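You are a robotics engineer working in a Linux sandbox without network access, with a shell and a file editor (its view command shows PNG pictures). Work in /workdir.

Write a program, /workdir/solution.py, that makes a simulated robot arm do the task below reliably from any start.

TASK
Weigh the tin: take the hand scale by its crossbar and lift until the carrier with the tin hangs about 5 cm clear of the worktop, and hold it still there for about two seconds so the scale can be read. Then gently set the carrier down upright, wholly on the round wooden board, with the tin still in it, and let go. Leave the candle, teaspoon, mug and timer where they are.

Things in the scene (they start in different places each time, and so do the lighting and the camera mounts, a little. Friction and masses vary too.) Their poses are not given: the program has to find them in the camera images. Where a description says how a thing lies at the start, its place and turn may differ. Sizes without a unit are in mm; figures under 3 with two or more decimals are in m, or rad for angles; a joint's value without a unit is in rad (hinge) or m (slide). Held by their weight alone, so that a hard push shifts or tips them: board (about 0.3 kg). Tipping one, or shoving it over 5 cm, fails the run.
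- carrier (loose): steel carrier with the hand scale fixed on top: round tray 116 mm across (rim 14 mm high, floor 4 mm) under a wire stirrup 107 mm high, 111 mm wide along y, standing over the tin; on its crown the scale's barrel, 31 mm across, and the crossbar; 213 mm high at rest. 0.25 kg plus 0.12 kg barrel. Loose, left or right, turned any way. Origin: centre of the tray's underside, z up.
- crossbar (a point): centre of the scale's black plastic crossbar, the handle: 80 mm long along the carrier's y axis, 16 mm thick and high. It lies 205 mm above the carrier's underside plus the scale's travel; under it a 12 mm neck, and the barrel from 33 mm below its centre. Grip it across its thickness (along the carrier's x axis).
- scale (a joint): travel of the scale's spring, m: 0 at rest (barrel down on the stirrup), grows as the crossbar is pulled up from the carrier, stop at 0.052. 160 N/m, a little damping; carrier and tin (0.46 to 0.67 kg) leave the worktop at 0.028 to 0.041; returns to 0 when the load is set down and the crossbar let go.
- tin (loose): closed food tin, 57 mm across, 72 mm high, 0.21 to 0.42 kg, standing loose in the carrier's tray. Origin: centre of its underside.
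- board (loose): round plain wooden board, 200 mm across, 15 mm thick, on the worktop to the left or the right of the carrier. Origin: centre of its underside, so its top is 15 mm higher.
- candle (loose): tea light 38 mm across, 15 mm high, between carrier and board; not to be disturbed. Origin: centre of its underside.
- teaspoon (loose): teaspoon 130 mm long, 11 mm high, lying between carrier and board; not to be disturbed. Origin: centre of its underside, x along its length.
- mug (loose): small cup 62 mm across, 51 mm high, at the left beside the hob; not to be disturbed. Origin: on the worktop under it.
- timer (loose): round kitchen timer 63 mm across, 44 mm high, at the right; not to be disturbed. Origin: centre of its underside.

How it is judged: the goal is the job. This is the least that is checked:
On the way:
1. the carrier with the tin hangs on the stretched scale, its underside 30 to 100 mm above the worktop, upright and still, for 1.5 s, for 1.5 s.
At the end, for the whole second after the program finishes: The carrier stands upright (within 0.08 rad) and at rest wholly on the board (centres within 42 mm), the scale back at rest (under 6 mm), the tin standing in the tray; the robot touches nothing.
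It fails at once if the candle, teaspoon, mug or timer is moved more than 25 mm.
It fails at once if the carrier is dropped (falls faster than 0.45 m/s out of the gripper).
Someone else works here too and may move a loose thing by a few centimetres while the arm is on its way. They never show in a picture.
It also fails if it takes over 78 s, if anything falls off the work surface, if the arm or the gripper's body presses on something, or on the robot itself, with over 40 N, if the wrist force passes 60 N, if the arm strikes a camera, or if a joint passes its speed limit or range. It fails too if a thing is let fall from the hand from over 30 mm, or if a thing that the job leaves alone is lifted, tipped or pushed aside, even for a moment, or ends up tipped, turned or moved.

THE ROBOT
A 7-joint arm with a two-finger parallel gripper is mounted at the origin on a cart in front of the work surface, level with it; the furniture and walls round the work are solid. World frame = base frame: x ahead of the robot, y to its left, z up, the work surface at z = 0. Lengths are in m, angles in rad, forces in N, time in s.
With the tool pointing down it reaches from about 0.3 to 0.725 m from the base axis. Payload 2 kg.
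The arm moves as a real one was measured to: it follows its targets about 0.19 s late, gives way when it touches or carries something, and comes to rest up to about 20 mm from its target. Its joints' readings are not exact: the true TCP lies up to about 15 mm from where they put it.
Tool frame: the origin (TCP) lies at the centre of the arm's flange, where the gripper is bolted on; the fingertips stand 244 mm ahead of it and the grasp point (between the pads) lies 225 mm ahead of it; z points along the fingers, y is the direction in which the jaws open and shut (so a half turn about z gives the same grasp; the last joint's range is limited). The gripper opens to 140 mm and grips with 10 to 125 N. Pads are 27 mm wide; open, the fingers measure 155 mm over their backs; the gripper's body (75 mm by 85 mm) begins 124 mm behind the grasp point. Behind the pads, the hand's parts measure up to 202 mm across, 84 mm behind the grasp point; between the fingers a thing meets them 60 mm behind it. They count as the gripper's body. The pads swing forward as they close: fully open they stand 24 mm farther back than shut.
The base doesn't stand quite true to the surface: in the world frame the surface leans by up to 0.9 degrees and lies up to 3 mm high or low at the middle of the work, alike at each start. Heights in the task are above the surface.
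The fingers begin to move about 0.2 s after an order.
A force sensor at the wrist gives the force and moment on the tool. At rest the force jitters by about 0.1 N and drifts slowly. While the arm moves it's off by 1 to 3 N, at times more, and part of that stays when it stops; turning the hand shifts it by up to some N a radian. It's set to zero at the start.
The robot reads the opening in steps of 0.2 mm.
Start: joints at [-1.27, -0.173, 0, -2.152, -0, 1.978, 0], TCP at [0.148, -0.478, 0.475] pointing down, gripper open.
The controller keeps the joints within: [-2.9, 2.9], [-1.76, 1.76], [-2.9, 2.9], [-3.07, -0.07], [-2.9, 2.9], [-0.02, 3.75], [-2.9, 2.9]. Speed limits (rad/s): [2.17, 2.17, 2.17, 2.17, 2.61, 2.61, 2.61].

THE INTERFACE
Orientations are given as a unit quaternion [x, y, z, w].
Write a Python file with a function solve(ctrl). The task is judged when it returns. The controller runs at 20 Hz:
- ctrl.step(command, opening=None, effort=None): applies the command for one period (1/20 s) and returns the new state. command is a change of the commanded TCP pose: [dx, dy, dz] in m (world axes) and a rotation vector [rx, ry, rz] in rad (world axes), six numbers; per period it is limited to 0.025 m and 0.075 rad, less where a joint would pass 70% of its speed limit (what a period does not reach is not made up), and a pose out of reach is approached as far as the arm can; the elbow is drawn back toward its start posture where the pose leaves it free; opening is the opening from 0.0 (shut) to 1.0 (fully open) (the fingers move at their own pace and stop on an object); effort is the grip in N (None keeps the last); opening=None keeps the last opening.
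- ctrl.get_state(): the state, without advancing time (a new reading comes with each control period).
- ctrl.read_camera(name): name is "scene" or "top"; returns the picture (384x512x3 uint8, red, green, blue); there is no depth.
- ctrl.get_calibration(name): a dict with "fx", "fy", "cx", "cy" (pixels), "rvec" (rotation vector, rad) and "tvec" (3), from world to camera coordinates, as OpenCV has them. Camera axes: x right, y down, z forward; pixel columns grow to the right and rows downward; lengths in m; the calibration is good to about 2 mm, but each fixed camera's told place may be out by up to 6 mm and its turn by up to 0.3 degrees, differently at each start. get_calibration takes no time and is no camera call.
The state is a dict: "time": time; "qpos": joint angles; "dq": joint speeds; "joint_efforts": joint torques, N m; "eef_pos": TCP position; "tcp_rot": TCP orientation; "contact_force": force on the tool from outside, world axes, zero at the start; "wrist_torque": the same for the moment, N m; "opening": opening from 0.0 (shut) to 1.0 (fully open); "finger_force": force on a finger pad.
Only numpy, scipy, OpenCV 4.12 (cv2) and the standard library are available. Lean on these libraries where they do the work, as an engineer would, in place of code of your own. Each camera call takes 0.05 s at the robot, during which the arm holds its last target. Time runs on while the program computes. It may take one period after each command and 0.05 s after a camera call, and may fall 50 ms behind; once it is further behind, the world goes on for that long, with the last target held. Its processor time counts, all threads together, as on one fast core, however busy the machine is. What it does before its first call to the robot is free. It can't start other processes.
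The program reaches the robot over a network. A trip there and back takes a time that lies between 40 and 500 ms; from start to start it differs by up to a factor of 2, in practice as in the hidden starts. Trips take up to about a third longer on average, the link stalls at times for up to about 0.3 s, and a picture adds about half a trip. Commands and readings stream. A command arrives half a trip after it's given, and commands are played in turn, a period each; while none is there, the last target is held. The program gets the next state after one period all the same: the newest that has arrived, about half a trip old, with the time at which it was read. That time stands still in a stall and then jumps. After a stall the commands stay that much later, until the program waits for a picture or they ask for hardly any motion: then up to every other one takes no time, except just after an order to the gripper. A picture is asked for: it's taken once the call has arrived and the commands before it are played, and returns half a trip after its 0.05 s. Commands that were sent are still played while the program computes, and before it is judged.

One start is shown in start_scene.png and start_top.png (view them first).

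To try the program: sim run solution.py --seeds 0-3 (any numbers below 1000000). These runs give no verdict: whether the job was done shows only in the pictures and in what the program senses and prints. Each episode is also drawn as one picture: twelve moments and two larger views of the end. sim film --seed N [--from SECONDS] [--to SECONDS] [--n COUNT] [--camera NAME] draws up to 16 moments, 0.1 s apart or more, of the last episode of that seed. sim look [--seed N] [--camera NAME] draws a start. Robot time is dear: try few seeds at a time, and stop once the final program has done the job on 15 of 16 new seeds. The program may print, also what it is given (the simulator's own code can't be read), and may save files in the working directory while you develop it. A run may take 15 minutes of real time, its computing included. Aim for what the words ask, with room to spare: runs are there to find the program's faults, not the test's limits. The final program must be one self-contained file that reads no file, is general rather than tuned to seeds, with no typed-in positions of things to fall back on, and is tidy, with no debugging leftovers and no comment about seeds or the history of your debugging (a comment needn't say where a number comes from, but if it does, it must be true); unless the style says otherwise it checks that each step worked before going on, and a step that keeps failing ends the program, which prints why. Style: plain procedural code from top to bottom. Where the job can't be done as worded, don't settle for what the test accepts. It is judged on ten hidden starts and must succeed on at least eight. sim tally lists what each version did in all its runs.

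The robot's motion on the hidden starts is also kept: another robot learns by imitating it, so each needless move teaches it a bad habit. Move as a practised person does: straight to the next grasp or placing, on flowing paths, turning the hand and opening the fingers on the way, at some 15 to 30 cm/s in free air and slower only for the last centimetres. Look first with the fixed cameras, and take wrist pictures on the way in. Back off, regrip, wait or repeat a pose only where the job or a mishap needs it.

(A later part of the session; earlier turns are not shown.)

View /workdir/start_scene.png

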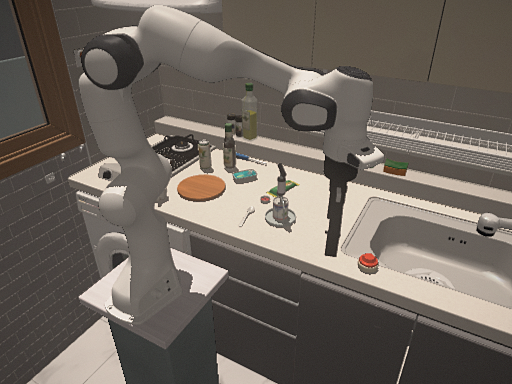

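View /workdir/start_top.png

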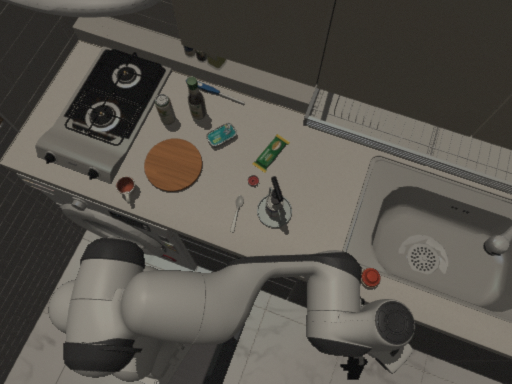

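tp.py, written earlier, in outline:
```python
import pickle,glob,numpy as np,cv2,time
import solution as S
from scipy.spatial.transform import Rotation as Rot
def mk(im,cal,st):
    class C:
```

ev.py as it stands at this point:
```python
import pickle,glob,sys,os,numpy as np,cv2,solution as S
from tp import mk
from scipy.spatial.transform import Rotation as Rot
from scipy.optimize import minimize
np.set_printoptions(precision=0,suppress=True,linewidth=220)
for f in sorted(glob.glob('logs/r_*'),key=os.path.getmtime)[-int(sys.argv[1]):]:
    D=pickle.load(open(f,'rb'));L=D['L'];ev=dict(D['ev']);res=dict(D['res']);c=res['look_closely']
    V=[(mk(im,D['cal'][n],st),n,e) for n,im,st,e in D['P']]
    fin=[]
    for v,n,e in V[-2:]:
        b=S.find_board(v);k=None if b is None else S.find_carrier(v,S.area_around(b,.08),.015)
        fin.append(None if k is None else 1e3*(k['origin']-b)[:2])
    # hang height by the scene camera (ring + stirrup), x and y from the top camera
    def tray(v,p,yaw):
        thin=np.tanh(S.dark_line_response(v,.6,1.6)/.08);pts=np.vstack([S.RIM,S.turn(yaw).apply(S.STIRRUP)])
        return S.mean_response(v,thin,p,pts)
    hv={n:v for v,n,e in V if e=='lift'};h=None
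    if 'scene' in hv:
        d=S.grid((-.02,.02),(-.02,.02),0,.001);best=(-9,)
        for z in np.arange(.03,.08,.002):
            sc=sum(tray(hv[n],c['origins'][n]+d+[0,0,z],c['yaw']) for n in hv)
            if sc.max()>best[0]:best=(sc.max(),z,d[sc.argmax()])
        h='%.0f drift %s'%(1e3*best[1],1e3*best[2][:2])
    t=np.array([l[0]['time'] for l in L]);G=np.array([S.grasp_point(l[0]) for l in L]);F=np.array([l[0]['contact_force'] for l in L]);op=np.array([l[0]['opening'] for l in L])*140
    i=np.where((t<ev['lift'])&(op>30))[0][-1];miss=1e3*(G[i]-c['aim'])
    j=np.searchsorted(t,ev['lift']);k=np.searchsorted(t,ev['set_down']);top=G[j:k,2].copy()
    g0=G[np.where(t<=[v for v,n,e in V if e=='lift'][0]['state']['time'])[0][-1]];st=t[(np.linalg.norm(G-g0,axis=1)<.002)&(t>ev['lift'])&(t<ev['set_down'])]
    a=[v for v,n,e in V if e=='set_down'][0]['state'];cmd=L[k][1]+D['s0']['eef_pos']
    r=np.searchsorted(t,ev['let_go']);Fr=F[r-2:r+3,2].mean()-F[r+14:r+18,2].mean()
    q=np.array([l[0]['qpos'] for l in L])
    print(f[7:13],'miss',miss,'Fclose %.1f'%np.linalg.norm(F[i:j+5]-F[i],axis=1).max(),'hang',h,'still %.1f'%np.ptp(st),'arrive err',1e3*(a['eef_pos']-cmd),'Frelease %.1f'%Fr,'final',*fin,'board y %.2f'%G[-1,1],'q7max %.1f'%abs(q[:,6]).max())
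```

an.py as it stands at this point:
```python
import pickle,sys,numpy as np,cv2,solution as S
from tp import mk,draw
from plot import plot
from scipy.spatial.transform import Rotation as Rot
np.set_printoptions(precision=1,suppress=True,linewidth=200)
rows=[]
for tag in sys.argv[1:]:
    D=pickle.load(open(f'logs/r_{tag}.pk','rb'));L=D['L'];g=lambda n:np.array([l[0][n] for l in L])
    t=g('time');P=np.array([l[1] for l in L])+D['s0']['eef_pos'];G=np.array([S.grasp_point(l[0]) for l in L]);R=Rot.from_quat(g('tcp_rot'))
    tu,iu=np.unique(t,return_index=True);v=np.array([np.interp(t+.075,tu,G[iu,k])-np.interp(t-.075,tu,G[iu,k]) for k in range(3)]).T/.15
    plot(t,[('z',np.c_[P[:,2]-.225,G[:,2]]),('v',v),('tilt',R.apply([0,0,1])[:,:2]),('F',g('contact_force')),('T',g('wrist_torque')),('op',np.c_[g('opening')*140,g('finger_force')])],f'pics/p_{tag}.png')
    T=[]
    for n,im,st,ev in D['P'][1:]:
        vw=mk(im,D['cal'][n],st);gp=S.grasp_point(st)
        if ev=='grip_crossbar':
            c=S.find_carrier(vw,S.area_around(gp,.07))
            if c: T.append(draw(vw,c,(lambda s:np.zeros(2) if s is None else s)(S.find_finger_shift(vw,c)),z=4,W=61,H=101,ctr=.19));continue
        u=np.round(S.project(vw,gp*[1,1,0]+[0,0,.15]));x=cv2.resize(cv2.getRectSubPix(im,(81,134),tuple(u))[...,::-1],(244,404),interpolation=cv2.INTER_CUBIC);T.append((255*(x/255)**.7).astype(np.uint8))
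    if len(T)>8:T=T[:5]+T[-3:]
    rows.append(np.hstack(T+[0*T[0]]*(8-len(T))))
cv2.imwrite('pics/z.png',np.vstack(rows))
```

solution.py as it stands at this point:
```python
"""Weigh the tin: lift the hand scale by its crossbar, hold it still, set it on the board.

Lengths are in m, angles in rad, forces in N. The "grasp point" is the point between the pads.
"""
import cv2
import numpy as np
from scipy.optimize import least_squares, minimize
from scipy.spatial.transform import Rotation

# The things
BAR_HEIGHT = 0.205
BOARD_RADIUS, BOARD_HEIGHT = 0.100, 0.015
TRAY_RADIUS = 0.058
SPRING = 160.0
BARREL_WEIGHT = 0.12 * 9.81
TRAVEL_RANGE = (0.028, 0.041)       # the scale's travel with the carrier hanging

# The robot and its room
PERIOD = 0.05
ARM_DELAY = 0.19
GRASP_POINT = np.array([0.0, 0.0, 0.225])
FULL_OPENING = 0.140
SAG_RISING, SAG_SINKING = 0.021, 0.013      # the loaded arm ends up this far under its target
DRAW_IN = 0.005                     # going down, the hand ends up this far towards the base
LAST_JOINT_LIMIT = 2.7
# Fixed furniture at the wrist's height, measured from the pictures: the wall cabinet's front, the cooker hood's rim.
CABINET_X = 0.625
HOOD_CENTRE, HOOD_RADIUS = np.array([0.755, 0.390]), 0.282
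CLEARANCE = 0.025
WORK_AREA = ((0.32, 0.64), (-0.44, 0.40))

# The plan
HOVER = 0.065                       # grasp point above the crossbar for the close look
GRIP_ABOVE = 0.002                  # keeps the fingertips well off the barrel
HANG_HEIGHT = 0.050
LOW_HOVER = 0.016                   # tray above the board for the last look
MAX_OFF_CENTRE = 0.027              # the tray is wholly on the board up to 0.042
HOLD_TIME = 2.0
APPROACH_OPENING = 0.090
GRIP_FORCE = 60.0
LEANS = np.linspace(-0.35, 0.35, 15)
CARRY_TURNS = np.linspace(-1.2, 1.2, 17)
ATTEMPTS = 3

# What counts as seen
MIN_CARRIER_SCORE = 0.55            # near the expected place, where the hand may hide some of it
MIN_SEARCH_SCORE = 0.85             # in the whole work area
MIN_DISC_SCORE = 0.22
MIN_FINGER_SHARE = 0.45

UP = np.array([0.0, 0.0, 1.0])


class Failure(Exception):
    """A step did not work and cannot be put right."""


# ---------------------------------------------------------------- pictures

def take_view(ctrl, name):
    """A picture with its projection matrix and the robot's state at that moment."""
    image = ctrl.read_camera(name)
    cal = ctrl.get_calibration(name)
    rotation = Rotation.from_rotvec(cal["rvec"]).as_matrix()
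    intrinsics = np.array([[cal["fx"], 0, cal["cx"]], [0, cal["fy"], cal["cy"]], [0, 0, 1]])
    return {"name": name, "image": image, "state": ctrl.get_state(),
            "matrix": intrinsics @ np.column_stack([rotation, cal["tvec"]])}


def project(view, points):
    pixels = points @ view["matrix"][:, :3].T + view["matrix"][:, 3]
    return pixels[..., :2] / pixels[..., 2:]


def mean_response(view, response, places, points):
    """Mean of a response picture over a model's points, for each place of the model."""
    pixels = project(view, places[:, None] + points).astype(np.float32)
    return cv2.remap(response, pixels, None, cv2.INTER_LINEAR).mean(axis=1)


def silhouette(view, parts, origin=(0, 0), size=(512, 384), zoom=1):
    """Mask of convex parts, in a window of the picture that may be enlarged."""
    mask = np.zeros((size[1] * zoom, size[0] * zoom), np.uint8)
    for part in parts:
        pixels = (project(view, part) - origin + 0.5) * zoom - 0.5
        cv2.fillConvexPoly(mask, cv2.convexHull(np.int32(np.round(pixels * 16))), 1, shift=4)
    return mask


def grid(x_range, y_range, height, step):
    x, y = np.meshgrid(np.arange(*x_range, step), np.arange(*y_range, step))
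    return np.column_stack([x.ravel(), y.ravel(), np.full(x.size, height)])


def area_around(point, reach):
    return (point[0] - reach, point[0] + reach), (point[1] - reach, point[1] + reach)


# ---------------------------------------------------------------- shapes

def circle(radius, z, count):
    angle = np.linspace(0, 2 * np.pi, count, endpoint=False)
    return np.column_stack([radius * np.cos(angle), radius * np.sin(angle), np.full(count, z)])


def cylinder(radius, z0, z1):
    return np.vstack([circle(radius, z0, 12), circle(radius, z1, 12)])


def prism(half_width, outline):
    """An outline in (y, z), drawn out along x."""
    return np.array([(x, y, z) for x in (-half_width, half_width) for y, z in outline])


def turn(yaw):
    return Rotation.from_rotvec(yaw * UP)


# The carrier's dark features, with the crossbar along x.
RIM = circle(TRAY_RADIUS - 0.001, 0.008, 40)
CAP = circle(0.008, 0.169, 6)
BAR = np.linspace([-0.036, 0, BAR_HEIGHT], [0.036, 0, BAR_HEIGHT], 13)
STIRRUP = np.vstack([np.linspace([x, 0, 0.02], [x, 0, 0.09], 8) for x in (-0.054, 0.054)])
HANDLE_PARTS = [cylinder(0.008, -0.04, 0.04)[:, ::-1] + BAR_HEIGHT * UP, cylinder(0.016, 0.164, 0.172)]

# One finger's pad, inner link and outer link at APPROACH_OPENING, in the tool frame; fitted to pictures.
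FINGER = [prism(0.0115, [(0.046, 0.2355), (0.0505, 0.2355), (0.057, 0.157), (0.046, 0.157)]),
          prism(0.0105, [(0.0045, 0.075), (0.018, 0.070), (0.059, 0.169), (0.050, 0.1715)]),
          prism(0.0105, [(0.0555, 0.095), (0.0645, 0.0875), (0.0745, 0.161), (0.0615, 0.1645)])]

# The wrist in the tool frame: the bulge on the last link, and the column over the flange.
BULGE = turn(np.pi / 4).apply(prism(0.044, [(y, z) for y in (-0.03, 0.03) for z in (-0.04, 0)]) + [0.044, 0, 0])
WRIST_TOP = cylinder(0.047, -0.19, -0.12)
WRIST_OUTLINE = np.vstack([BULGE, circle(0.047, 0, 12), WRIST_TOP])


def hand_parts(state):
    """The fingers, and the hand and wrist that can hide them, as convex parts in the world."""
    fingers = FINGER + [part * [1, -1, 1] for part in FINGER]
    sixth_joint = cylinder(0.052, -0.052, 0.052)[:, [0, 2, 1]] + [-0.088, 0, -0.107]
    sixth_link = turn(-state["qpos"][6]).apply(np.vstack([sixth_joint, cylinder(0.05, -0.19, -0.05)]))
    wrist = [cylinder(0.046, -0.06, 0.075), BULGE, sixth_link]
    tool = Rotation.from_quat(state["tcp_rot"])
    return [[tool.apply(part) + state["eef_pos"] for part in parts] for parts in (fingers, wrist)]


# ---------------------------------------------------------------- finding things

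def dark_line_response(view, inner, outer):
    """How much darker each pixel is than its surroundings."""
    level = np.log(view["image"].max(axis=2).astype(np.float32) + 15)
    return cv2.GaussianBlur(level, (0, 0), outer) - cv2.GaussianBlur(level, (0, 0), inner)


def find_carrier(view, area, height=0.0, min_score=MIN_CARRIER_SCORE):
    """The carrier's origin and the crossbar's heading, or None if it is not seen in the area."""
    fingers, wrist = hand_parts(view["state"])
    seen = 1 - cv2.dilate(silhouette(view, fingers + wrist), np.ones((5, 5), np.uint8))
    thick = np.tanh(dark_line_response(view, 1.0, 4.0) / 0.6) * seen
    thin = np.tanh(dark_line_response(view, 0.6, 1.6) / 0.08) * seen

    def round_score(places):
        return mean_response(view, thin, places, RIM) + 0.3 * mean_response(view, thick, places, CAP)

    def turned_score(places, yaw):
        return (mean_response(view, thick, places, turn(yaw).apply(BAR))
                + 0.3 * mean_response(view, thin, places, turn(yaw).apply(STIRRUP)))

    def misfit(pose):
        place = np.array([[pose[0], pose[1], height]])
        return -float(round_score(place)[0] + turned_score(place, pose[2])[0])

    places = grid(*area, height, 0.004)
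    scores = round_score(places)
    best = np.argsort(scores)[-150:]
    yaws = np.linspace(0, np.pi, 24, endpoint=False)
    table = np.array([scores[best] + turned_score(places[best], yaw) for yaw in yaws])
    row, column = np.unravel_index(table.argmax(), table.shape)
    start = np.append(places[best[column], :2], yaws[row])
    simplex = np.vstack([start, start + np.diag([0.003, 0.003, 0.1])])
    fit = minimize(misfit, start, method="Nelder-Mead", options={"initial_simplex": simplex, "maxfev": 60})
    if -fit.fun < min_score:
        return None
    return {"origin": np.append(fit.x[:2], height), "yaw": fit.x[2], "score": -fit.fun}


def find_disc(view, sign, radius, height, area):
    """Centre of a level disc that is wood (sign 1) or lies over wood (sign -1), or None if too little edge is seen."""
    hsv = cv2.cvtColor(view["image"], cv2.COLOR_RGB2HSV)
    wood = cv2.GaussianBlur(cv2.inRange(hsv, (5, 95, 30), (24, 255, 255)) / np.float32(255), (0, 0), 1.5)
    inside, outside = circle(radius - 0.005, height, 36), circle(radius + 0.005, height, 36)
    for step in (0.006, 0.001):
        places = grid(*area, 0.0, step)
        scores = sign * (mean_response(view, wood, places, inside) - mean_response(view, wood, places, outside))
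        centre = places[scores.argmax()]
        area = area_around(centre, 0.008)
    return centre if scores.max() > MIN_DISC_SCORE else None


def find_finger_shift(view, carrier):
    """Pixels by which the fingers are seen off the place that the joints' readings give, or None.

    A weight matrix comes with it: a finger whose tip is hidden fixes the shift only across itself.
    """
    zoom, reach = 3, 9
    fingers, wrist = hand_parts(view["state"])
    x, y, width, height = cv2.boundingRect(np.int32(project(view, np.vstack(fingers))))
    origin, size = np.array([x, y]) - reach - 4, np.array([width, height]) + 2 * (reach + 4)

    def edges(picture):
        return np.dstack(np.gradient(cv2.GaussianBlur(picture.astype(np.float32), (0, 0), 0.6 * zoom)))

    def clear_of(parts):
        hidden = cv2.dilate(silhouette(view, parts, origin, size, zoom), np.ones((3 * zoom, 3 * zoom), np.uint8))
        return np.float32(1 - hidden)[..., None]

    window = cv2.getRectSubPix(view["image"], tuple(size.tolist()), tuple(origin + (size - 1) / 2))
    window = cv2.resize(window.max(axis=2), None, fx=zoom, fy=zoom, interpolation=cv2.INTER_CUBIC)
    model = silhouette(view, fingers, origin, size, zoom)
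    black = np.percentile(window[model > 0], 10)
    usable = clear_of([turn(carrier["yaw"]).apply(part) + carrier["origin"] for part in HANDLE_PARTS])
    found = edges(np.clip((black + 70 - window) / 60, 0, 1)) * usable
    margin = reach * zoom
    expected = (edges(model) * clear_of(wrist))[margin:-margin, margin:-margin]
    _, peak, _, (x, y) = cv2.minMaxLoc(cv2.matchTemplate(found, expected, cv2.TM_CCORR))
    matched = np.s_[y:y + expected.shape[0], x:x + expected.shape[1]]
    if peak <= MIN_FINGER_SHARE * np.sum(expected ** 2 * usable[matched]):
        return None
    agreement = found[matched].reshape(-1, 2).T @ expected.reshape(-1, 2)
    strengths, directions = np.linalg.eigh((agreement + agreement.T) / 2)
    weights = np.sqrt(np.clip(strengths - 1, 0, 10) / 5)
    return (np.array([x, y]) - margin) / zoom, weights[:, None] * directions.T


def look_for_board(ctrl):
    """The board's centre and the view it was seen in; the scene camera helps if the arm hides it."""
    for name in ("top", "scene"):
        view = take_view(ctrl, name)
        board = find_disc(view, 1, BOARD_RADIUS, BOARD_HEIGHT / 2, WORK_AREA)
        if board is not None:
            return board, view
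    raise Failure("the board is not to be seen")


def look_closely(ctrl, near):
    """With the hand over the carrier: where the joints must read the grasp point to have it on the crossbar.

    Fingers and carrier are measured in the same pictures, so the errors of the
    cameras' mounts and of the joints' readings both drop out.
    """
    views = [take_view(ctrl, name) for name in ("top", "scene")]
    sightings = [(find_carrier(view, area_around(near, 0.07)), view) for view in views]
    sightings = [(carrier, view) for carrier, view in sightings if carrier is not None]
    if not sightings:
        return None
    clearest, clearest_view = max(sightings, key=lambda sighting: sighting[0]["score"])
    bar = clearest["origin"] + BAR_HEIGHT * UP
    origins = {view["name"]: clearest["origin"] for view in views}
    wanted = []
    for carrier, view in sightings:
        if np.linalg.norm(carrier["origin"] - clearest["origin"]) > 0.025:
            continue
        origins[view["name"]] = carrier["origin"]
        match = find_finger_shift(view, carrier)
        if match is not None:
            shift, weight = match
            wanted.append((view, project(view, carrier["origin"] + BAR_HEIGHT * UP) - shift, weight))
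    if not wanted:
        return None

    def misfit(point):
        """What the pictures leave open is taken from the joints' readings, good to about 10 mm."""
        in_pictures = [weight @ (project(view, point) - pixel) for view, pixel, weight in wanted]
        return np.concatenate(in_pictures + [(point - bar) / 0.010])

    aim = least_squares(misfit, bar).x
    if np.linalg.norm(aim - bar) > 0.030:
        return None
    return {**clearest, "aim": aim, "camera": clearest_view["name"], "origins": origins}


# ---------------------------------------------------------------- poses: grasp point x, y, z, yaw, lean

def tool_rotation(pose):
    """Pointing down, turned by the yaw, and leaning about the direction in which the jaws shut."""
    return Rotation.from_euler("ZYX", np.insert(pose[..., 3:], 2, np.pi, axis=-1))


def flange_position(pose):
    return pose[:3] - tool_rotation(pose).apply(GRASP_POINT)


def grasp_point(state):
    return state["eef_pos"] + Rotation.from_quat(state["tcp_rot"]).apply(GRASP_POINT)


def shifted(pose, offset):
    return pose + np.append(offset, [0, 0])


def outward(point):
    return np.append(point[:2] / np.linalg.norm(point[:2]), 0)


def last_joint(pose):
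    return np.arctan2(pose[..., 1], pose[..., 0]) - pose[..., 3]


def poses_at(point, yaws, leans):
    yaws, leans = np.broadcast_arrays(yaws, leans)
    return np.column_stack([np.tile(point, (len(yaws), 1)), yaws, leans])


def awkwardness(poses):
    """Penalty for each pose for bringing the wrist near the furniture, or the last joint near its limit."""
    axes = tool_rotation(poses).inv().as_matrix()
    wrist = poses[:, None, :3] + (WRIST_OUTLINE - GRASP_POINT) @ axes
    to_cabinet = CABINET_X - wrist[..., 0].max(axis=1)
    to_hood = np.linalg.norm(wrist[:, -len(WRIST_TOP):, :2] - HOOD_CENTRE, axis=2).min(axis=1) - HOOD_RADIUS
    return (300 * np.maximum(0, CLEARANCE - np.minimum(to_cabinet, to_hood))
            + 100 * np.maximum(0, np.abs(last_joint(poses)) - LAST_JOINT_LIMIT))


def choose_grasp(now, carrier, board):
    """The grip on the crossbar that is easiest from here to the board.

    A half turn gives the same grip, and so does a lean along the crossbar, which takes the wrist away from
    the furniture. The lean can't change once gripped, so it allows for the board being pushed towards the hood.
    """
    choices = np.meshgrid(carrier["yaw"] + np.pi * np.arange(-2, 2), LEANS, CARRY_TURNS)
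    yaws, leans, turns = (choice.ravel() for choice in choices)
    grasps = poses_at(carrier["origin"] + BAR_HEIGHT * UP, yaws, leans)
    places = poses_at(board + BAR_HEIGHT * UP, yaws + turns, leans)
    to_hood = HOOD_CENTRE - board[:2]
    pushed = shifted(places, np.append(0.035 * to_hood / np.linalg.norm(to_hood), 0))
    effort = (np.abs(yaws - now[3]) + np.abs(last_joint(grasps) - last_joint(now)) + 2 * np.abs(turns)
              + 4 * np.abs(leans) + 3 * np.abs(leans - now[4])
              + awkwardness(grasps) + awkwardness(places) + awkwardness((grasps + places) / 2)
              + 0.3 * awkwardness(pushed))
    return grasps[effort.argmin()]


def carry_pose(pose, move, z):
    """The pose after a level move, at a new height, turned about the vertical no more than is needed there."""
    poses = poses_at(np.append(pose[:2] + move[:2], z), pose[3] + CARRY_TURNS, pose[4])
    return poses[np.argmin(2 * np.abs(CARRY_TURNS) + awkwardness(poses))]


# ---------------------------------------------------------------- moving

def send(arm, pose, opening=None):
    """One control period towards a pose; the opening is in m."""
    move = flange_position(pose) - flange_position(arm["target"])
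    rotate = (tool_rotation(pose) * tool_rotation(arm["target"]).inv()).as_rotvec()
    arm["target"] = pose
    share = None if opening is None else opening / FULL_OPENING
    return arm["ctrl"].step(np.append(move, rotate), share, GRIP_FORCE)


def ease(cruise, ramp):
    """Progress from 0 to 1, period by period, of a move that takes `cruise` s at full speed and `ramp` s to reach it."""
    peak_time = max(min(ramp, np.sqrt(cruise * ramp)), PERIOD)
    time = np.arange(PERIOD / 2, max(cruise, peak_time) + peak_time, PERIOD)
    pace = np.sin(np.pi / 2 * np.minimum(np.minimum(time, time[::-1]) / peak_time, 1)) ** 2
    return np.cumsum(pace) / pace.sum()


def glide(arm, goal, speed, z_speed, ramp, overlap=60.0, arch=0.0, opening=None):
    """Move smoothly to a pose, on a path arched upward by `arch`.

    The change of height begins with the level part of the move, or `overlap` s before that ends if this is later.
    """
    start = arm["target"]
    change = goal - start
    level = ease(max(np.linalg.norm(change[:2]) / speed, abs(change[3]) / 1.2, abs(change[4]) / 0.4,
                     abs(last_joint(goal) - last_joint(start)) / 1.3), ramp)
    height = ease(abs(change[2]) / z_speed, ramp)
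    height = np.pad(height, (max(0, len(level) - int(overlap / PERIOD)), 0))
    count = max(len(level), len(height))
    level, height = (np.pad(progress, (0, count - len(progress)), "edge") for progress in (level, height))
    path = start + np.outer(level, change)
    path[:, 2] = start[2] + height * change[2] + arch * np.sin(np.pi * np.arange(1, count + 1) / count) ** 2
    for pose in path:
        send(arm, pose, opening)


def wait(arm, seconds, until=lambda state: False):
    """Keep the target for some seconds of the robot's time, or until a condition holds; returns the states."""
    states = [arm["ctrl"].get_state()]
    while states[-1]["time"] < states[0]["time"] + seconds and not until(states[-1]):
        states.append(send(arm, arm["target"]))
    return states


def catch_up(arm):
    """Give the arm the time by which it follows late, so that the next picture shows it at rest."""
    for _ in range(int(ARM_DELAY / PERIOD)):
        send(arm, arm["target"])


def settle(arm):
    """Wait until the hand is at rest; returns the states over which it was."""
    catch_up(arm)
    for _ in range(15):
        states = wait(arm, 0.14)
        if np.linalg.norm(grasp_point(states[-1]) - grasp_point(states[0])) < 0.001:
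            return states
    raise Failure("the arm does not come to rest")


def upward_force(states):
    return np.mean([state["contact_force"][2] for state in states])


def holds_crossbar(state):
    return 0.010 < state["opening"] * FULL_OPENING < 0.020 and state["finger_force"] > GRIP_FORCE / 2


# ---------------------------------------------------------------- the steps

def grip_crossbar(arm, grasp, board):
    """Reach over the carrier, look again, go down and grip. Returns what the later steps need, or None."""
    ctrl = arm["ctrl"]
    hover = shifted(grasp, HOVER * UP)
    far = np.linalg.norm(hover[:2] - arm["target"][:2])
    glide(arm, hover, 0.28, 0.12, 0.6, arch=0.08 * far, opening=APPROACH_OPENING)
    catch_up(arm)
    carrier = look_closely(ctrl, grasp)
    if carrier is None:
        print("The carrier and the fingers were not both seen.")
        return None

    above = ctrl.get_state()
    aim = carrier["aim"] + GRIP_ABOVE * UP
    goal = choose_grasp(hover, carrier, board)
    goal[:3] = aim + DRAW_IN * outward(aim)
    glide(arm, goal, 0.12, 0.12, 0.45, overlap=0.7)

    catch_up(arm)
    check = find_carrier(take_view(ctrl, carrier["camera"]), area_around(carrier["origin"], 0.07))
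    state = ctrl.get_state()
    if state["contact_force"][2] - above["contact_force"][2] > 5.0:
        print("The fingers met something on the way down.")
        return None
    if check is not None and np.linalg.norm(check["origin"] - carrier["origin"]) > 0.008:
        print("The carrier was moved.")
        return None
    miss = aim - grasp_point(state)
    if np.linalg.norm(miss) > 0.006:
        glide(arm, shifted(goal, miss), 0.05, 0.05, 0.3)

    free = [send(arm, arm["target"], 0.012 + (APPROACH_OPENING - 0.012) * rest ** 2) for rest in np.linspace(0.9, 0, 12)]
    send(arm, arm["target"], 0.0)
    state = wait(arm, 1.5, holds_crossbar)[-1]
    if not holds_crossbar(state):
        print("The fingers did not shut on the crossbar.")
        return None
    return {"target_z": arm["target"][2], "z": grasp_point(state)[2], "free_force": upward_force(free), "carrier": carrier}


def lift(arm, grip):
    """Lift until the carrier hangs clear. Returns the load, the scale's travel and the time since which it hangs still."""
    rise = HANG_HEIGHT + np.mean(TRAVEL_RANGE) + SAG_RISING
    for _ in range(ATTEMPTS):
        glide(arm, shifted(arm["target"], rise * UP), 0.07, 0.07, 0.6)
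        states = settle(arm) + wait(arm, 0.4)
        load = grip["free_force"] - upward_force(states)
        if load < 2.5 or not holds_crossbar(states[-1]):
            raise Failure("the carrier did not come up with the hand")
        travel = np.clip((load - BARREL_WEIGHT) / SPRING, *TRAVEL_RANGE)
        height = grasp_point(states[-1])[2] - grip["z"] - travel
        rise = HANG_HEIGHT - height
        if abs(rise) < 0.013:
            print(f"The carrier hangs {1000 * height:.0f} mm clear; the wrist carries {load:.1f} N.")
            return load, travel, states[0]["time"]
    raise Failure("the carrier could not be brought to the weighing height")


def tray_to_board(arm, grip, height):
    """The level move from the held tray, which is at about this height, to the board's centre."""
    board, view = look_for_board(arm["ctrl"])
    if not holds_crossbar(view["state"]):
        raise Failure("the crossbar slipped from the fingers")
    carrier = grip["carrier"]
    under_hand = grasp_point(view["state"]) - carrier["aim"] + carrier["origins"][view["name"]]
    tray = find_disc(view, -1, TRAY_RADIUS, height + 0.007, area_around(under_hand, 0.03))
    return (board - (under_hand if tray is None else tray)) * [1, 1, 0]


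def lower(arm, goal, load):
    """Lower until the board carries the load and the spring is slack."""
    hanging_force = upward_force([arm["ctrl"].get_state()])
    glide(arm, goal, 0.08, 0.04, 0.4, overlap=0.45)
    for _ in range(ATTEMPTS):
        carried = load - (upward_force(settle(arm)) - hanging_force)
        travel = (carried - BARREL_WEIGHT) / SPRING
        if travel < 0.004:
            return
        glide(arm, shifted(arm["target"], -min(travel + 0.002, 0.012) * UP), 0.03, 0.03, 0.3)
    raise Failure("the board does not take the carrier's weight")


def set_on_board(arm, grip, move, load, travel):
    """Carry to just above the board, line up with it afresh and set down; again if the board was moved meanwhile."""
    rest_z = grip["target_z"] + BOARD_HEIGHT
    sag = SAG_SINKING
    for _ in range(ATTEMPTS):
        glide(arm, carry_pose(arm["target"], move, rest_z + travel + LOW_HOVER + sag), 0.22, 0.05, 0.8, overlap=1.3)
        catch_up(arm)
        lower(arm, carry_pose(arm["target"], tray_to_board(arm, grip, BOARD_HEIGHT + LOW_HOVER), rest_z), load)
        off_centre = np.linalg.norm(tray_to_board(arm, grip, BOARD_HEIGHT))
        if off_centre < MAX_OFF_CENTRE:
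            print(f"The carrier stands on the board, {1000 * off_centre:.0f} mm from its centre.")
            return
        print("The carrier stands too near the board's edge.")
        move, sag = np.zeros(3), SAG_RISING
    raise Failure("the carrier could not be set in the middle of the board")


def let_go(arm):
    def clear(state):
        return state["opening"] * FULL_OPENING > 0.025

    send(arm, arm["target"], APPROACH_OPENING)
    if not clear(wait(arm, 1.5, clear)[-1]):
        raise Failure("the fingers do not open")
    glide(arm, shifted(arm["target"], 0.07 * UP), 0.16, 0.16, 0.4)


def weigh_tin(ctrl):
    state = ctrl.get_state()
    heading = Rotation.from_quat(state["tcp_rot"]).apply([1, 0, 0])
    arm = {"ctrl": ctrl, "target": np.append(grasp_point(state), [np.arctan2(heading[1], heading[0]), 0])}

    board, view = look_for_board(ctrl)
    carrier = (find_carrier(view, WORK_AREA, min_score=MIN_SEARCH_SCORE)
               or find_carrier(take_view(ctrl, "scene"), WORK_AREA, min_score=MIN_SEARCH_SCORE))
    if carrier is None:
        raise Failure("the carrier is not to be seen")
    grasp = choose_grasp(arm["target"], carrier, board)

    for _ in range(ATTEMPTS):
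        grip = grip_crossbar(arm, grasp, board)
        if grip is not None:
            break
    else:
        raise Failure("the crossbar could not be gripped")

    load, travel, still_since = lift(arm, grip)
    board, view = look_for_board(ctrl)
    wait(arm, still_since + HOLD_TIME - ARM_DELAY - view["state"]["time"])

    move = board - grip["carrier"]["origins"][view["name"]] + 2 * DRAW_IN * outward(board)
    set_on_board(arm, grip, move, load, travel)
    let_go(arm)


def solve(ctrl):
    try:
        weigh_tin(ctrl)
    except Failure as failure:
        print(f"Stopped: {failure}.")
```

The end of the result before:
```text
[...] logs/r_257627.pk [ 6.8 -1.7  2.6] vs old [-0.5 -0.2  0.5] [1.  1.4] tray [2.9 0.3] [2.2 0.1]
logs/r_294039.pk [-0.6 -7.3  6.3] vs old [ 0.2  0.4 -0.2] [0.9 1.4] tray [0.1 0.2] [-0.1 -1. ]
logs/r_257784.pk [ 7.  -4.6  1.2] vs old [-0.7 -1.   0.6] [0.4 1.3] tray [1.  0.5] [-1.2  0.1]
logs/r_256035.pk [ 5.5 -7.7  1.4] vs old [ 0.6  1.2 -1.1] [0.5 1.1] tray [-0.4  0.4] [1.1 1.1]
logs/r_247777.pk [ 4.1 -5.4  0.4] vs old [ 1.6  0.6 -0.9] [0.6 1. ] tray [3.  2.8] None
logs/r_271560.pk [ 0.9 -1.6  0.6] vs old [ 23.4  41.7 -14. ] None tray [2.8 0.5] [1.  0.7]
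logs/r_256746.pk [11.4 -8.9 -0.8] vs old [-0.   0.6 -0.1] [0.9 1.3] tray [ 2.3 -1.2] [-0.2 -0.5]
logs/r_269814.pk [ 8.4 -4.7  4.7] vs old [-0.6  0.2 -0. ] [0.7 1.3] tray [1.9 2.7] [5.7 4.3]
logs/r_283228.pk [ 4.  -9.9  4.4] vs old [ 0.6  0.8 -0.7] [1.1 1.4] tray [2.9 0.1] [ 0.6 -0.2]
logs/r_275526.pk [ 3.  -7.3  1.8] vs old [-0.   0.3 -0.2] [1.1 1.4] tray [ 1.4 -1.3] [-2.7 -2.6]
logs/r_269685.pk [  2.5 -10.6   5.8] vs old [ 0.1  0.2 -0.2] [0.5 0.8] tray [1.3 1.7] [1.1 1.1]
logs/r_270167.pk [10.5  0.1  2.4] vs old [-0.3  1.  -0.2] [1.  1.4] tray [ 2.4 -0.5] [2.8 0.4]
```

```bash
cd /workdir; sed -i "s/set_down/set_on_board/g; s/S.find_board(v)/S.find_disc(v,1,.1,.0075,S.WORK_AREA)/; s/,'arrive err',1e3\*(a\['eef_pos'\]-cmd)/,'lowz %.0f'%(1e3*(S.grasp_point(a)[2]-G[r,2]))/" ev.py; sed -i "s/(lambda s:np.zeros(2) if s is None else s)/(lambda s:np.zeros(2) if s is None else s[0])/" an.py
cat solution.py wrap.txt > dev.py; for s in 9 13 16-19; do sim run dev.py --seeds $s | grep -v -e drawn -e look_closely; done; python ev.py 6
```

```text
seed 9: ran (20.97 s, 0.17 s of it while the program computed)
  peaks (forces smoothed over 0.04 s; joint_speed as a share of its limit): {'wrist_N': 6.28, 'joint_speed': 0.28}
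  printed:
      0.35 choose_grasp [ 0.5235  0.1505  0.205  -0.5591 -0.2   ]
      4.48 choose_grasp [ 0.5181  0.1565  0.205  -0.6198 -0.25  ]
    The carrier hangs 56 mm clear; the wrist carries 5.6 N.
      14.77 tray_to_board [-0.0034 -0.011   0.    ]
      17.42 tray_to_board [-0.0097  0.0071  0.    ]
    The carrier stands on the board, 12 mm from its centre.
    [('grip_crossbar', 0.35), ('lift', 6.88), ('set_on_board', 11.11), ('let_go', 17.42)]
    log 271560
1 run
seed 13: ran (21.54 s, 0.17 s of it while the program computed)
  peaks (forces smoothed over 0.04 s; joint_speed as a share of its limit): {'wrist_N': 6.48, 'joint_speed': 0.34}; upsets: ['board was moved 32 mm at 13.5 s']
  printed:
      0.36 choose_grasp [ 0.5493  0.0865  0.205  -1.6896  0.    ]
      4.42 choose_grasp [ 0.5437  0.0841  0.205  -1.6751  0.    ]
    The carrier hangs 55 mm clear; the wrist carries 6.3 N.
      14.43 tray_to_board [-0.0271 -0.0296  0.    ]
      17.57 tray_to_board [-0.0072 -0.0013  0.    ]
    The carrier stands on the board, 7 mm from its centre.
    [('grip_crossbar', 0.36), ('lift', 6.96), ('set_on_board', 11.37), ('let_go', 17.57)]
    log 275526
1 run
seed 16: ran (21.85 s, 0.16 s of it while the program computed)
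  peaks (forces smoothed over 0.04 s; joint_speed as a share of its limit): {'wrist_N': 7.35, 'joint_speed': 0.33}; upsets: ['board was moved 20 mm at 14.2 s']
  printed:
      0.42 choose_grasp [ 0.5666  0.1173  0.205  -1.994   0.15  ]
      4.80 choose_grasp [ 0.5698  0.1225  0.205  -2.0249  0.2   ]
    The carrier hangs 50 mm clear; the wrist carries 6.9 N.
      14.90 tray_to_board [-0.0004 -0.0104  0.    ]
      17.89 tray_to_board [0.0088 0.0008 0.    ]
    The carrier stands on the board, 9 mm from its centre.
    [('grip_crossbar', 0.42), ('lift', 7.38), ('set_on_board', 11.81), ('let_go', 17.89)]
    log 270167
seed 17: ran (19.81 s, 0.19 s of it while the program computed)
  peaks (forces smoothed over 0.04 s; joint_speed as a share of its limit): {'wrist_N': 7.92, 'joint_speed': 0.31}
  printed:
      0.41 choose_grasp [ 0.3697 -0.2472  0.205  -1.6135  0.    ]
      3.13 choose_grasp [ 0.3753 -0.2454  0.205  -1.5746  0.    ]
    The carrier hangs 44 mm clear; the wrist carries 7.4 N.
      12.99 tray_to_board [0.0126 0.0075 0.    ]
      16.07 tray_to_board [-0.0091 -0.0015  0.    ]
    The carrier stands on the board, 9 mm from its centre.
    [('grip_crossbar', 0.41), ('lift', 5.58), ('set_on_board', 9.95), ('let_go', 16.07)]
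    log 253695
seed 18: ran (21.15 s, 0.19 s of it while the program computed)
  peaks (forces smoothed over 0.04 s; joint_speed as a share of its limit): {'wrist_N': 7.4, 'joint_speed': 0.29}; upsets: ['board was moved 35 mm at 16.7 s']
  printed:
      0.40 choose_grasp [ 0.476   0.203   0.205  -0.5992 -0.15  ]
      4.85 choose_grasp [ 0.4772  0.1951  0.205  -0.6338 -0.15  ]
    The carrier hangs 47 mm clear; the wrist carries 6.7 N.
      14.75 tray_to_board [0.0086 0.0035 0.    ]
      17.44 tray_to_board [0.0145 0.0192 0.    ]
    The carrier stands on the board, 24 mm from its centre.
    [('grip_crossbar', 0.4), ('lift', 7.23), ('set_on_board', 11.48), ('let_go', 17.44)]
    log 262962
seed 19: ran (21.28 s, 0.19 s of it while the program computed)
  peaks (forces smoothed over 0.04 s; joint_speed as a share of its limit): {'wrist_N': 7.48, 'joint_speed': 0.25}
  printed:
      0.45 choose_grasp [0.491  0.1295 0.205  0.6284 0.    ]
      4.67 choose_grasp [0.4725 0.1187 0.205  0.6077 0.    ]
    The carrier hangs 48 mm clear; the wrist carries 6.9 N.
      14.56 tray_to_board [-0.0022 -0.0114  0.    ]
      17.57 tray_to_board [-0.0085  0.0082  0.    ]
    The carrier stands on the board, 12 mm from its centre.
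    [('grip_crossbar', 0.45), ('lift', 7.17), ('set_on_board', 11.4), ('let_go', 17.57)]
    log 263020
4 run
271560 miss [1. 1. 3.] Fclose 1.5 hang 52 drift [6. 2.] still 1.9 lowz 36 Frelease 2.9 final [10. -5.] [10. -6.] board y -0.33 q7max 1.1
275526 miss [ 1.  2. -0.] Fclose 3.2 hang 62 drift [ 2. -8.] still 2.0 lowz 50 Frelease 1.5 final [5. 1.] [ 6. -3.] board y -0.27 q7max 1.8
253695 miss [3. 1. 2.] Fclose 4.8 hang 44 drift [ 9. -1.] still 1.8 lowz 49 Frelease 1.5 final [ 7. -0.] [ 6. -2.] board y 0.09 q7max 1.7
262962 miss [1. 2. 4.] Fclose 3.5 hang 44 drift [-4. -4.] still 1.9 lowz 41 Frelease 3.4 final [-15. -17.] [-17. -20.] board y -0.22 q7max 1.1
263020 miss [1. 4. 2.] Fclose 2.5 hang 46 drift [1. 5.] still 1.8 lowz 45 Frelease 2.4 final [ 7. -7.] [ 6. -8.] board y -0.27 q7max 1.1
270167 miss [ 1. -3. -1.] Fclose 4.7 hang 50 drift [2. 0.] still 1.8 lowz 52 Frelease -0.5 final [-10.  -1.] [-9. -1.] board y -0.22 q7max 2.1
```

```bash
cd /workdir; python an.py 263020 262962 253695 271560; python - <<'E'
import pickle,glob,os,numpy as np,solution as S
from scipy.spatial.transform import Rotation as Rot
np.set_printoptions(precision=0,suppress=True,linewidth=200)
for f in sorted(glob.glob('logs/r_*'),key=os.path.getmtime)[-6:]:
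    D=pickle.load(open(f,'rb'));L=D['L'];t=np.array([l[0]['time'] for l in L])
    st=[p[2] for p in D['P'] if p[3]=='set_on_board'];k=np.searchsorted(t,st[0]['time']-1e-3)
    def tray(s):return s['eef_pos']+Rot.from_quat(s['tcp_rot']).apply([0,0,.46])
    print(f,'cmd',1e3*(L[k+45][1]-L[k-1][1]),'dq %.3f'%abs(st[0]['dq']).max(),[ (1e3*(tray(L[k+i][0])-tray(st[0]))).round().tolist() for i in(2,6,12,18,26,45)])
E
```

View /workdir/pics/p_263020.png

```text
logs/r_271560.pk cmd [ -3. -11. -57.] dq 0.087 [[-0.0, -0.0, 0.0], [-0.0, -0.0, 0.0], [-1.0, -4.0, -1.0], [-3.0, -14.0, -8.0], [1.0, -15.0, -20.0], [6.0, -18.0, -35.0]]
logs/r_275526.pk cmd [-27. -30. -61.] dq 0.036 [[0.0, 0.0, -0.0], [0.0, 0.0, -0.0], [-2.0, -4.0, -0.0], [-14.0, -21.0, -2.0], [-23.0, -32.0, -13.0], [-22.0, -31.0, -43.0]]
logs/r_253695.pk cmd [ 13.   7. -68.] dq 0.070 [[0.0, -1.0, 0.0], [0.0, -1.0, 0.0], [4.0, 1.0, 0.0], [10.0, 7.0, -7.0], [14.0, 8.0, -18.0], [16.0, 8.0, -46.0]]
logs/r_262962.pk cmd [  9.   3. -63.] dq 0.075 [[0.0, 1.0, 0.0], [0.0, 0.0, 0.0], [4.0, 3.0, -1.0], [10.0, 4.0, -10.0], [14.0, 1.0, -20.0], [19.0, -2.0, -40.0]]
logs/r_263020.pk cmd [ -2. -11. -65.] dq 0.043 [[0.0, 0.0, 0.0], [0.0, 0.0, 0.0], [-1.0, -3.0, 0.0], [-4.0, -14.0, -5.0], [-1.0, -18.0, -17.0], [1.0, -18.0, -45.0]]
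logs/r_270167.pk cmd [ -0. -10. -65.] dq 0.031 [[0.0, 0.0, 0.0], [0.0, 0.0, 0.0], [-2.0, -3.0, -1.0], [-10.0, -9.0, -9.0], [-14.0, -10.0, -25.0], [-12.0, -10.0, -52.0]]
```

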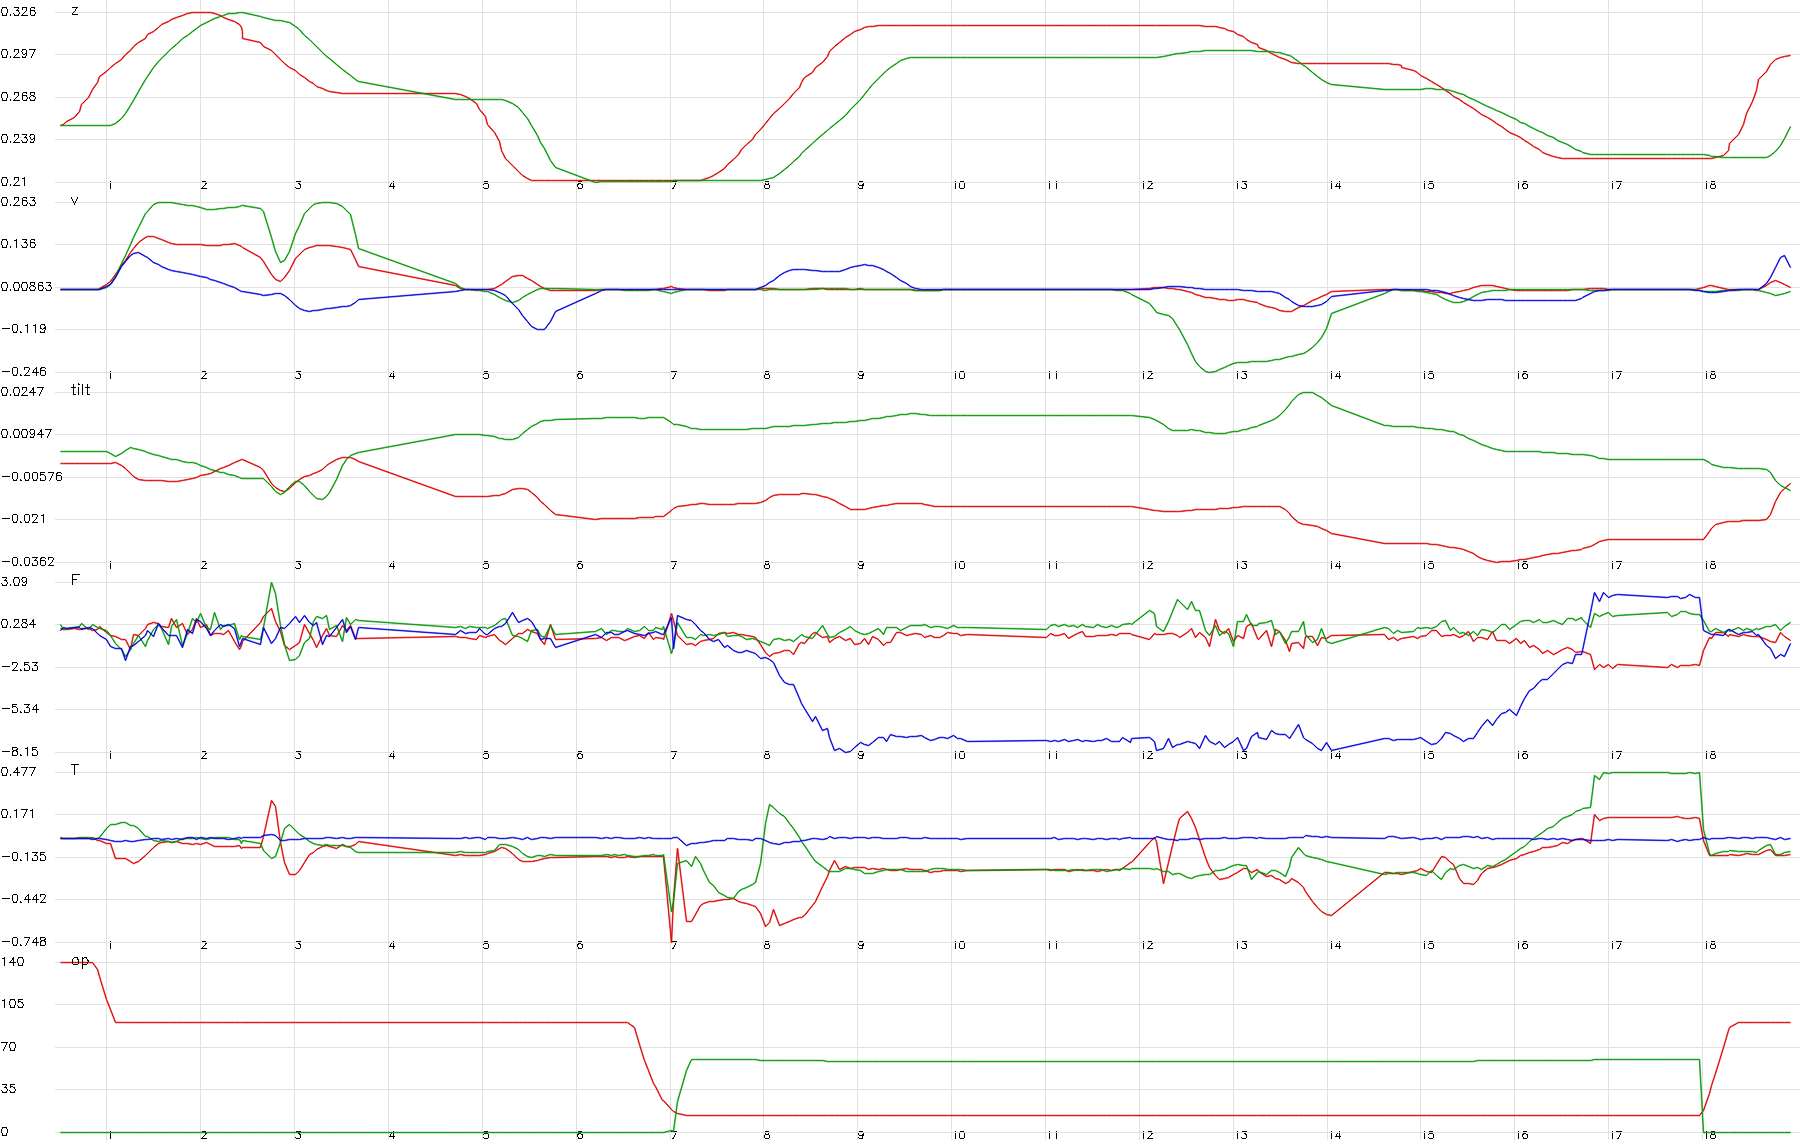

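```bash
cd /workdir; python - <<'E'
s=open('solution.py').read()
def rep(a,b):
    global s
    assert s.count(a)==1,a
    s=s.replace(a,b)
rep('''    bar = clearest["origin"] + BAR_HEIGHT * UP
    origins''','    origins')
rep('clearest["origin"]) > 0.025','clearest["origin"]) > 0.035')
rep('''    if not wanted:
        return None
''','''    if not wanted:
        return None
    bar = origins["top"] + BAR_HEIGHT * UP
''')
rep("aim - bar) > 0.030","aim - bar) > 0.035")
rep('{**clearest, "aim": aim, "camera": clearest_view["name"], "origins": origins}','{"aim": aim, "origin": origins["top"], "yaw": clearest["yaw"], "origins": origins,\n            "camera": clearest_view["name"]}')
rep('''    check = find_carrier(take_view(ctrl, carrier["camera"]), area_around(carrier["origin"], 0.07))
''','''    last_seen = carrier["origins"][carrier["camera"]]
    check = find_carrier(take_view(ctrl, carrier["camera"]), area_around(last_seen, 0.07))
''')
rep('check["origin"] - carrier["origin"]','check["origin"] - last_seen')
rep("under_hand, 0.03)","under_hand, 0.04)")
rep("0.021, 0.013 ","0.021, 0.016 ")
rep(" + 2 * DRAW_IN * outward(board)"," + DRAW_IN * outward(board)")
open('solution.py','w').write(s)
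import pickle,glob,numpy as np,cv2,solution as S
from tp import mk
for f in sorted(glob.glob('logs/r_*')):
    D=pickle.load(open(f,'rb'));out=[]
    for n,im,st,e in D['P'][-2:]:
        v=mk(im,D['cal'][n],st);b=S.find_disc(v,1,.1,.0075,S.WORK_AREA)
        if b is None:continue
        h=cv2.cvtColor(im,cv2.COLOR_RGB2HSV);g=lambda r:h[tuple(np.int32(S.project(v,b+S.circle(r,.01,90)))[:,::-1].T)]
        i,o=g(.088),g(.122);i=i[i[:,1]>70]
        out.append('%s H %s S %s V %s out S %s'%(n,np.percentile(i[:,0],[5,95]).round(),np.percentile(i[:,1],10).round(),np.percentile(i[:,2],5).round(),np.percentile(o[:,1],[50,85]).round()))
    print(*out)
E
cat solution.py wrap.txt > dev.py; cat >> dev.py <<'E'

_t=tray_to_board;_f=find_carrier;_n=[0,0]
def tray_to_board(*a):
    _n[0]+=1
    return _t(*a)+(np.array([-.02,.03,0]) if _n[0]==1 else 0)
def find_carrier(*a,**k):
    _n[1]+=1;c=_f(*a,**k)
    if _n[1]==1:c['origin']=c['origin']+[-.025,-.03,0];c['yaw']+=.2
    if _n[1]==4:c['origin']=c['origin']+[.02,0,0]
    return c
E
sim run dev.py --seeds 20-21 | grep -v drawn; python ev.py 2
```

```text
top H [12. 13.] S 138.0 V 74.0 out S [32. 43.]
top H [12. 14.] S 106.0 V 59.0 out S [37. 39.] scene H [12. 13.] S 156.0 V 69.0 out S [56. 57.]
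top H [11. 13.] S 109.0 V 70.0 out S [31. 33.] scene H [11. 13.] S 117.0 V 91.0 out S [46. 48.]
top H [12. 14.] S 138.0 V 66.0 out S [31. 33.] scene H [12. 13.] S 128.0 V 117.0 out S [36. 38.]
top H [12. 14.] S 143.0 V 72.0 out S [16. 35.] scene H [12. 13.] S 164.0 V 89.0 out S [34. 46.]
top H [12. 13.] S 144.0 V 60.0 out S [39. 41.] scene H [11. 13.] S 165.0 V 68.0 out S [51. 53.]
top H [11. 15.] S 125.0 V 36.0 out S [22. 24.] scene H [12. 14.] S 99.0 V 72.0 out S [32. 35.]
top H [13. 14.] S 142.0 V 66.0 out S [29. 30.] scene H [13. 14.] S 141.0 V 72.0 out S [33. 35.]
top H [12. 14.] S 135.0 V 71.0 out S [12. 24.] scene H [11. 13.] S 120.0 V 86.0 out S [22. 39.]
top H [12. 15.] S 125.0 V 50.0 out S [31. 33.] scene H [12. 14.] S 106.0 V 76.0 out S [43. 47.]
top H [12. 14.] S 113.0 V 63.0 out S [28. 29.] scene H [12. 15.] S 161.0 V 55.0 out S [38. 40.]
top H [11. 13.] S 103.0 V 79.0 out S [ 5. 24.] scene H [12. 13.] S 157.0 V 78.0 out S [15. 32.]
top H [13. 14.] S 137.0 V 36.0 out S [25. 27.] scene H [12. 14.] S 155.0 V 66.0 out S [34. 36.]
top H [12. 14.] S 140.0 V 68.0 out S [16. 25.] scene H [11. 13.] S 158.0 V 84.0 out S [29. 38.]
top H [13. 14.] S 138.0 V 62.0 out S [15. 25.] scene H [ 5. 14.] S 151.0 V 83.0 out S [19. 29.]
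top H [12. 15.] S 116.0 V 47.0 out S [21. 23.] scene H [11. 15.] S 137.0 V 51.0 out S [30. 31.]
top H [12. 14.] S 100.0 V 67.0 out S [21. 22.] scene H [12. 23.] S 149.0 V 68.0 out S [27. 29.]
top H [12. 14.] S 132.0 V 66.0 out S [ 9. 20.] scene H [12. 14.] S 153.0 V 74.0 out S [26. 28.]
top H [12. 14.] S 107.0 V 74.0 out S [ 4. 11.] scene H [12. 14.] S 136.0 V 97.0 out S [22. 27.]
seed 20: ran (33.13 s, 0.23 s of it while the program computed)
  peaks (forces smoothed over 0.04 s; joint_speed as a share of its limit): {'wrist_N': 6.24, 'joint_speed': 0.26}; upsets: ['board was moved 26 mm at 18.7 s']
  printed:
      0.44 choose_grasp [0.4557 0.13   0.205  0.2837 0.    ]
      4.67 look_closely {'aim': array([0.4975, 0.1655, 0.201 ]), 'origin': array([0.4865, 0.1646, 0.    ]), 'yaw': 0.22438665245611397, 'origins': {'top': array([0.4865, 0.1646, 0.    ]), 'scene': array([0.4861, 0.1581, 0.    ])}, 'camera': 'scene'}
      4.67 choose_grasp [ 0.4865  0.1646  0.205   0.2244 -0.05  ]
    The carrier was moved.
      8.89 look_closely {'aim': array([0.4962, 0.1646, 0.2029]), 'origin': array([0.4867, 0.1645, 0.    ]), 'yaw': 0.1955409974475208, 'origins': {'top': array([0.4867, 0.1645, 0.    ]), 'scene': array([0.4867, 0.1572, 0.    ])}, 'camera': 'scene'}
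      8.89 choose_grasp [ 0.4867  0.1645  0.205   0.1955 -0.05  ]
    The carrier hangs 56 mm clear; the wrist carries 6.1 N.
      19.55 tray_to_board [-0.0369  0.0391  0.    ]
      23.06 tray_to_board [ 0.0129 -0.0245  0.    ]
    The carrier stands too near the board's edge.
      25.98 tray_to_board [ 0.0053 -0.0211  0.    ]
      29.18 tray_to_board [ 0.0088 -0.0049  0.    ]
    The carrier stands on the board, 10 mm from its centre.
    [('grip_crossbar', 0.44), ('grip_crossbar', 6.62), ('lift', 11.82), ('set_on_board', 16.06), ('let_go', 29.18)]
    log 264759
seed 21: ran (31.32 s, 0.23 s of it while the program computed)
  peaks (forces smoothed over 0.04 s; joint_speed as a share of its limit): {'wrist_N': 6.48, 'joint_speed': 0.34}
  printed:
      0.45 choose_grasp [ 0.4192 -0.3161  0.205  -0.8916  0.    ]
      3.33 look_closely {'aim': array([ 0.4491, -0.2941,  0.2002]), 'origin': array([ 0.4492, -0.2863,  0.    ]), 'yaw': 1.9531967515299993, 'origins': {'top': array([ 0.4492, -0.2863,  0.    ]), 'scene': array([ 0.4492, -0.2863,  0.    ])}, 'camera': 'scene'}
      3.33 choose_grasp [ 0.4492 -0.2863  0.205  -1.1884  0.    ]
    The carrier was moved.
      7.38 look_closely {'aim': array([ 0.4386, -0.2991,  0.2065]), 'origin': array([ 0.4443, -0.2867,  0.    ]), 'yaw': 1.961070469921352, 'origins': {'top': array([ 0.4443, -0.2867,  0.    ]), 'scene': array([ 0.449 , -0.2866,  0.    ])}, 'camera': 'scene'}
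      7.38 choose_grasp [ 0.4443 -0.2867  0.205  -1.1805  0.    ]
    The carrier hangs 57 mm clear; the wrist carries 6.0 N.
      17.69 tray_to_board [-0.0052  0.041   0.    ]
      21.07 tray_to_board [ 0.0153 -0.0301  0.    ]
    The carrier stands too near the board's edge.
      23.86 tray_to_board [ 0.0065 -0.0335  0.    ]
      27.32 tray_to_board [ 0.0098 -0.0013  0.    ]
    The carrier stands on the board, 10 mm from its centre.
    [('grip_crossbar', 0.45), ('grip_crossbar', 5.06), ('lift', 10.03), ('set_on_board', 14.44), ('let_go', 27.32)]
    log 289841
2 run
289841 miss [ 3. -0.  0.] Fclose 3.4 hang 58 drift [ 7. -2.] still 1.9 lowz 50 Frelease 1.2 final [-11.   2.] [-9.  2.] board y 0.09 q7max 1.4
264759 miss [1. 3. 1.] Fclose 2.9 hang 56 drift [-1. 11.] still 1.8 lowz 45 Frelease 1.3 final [-5. 14.] [-0. 15.] board y -0.27 q7max 0.8
```

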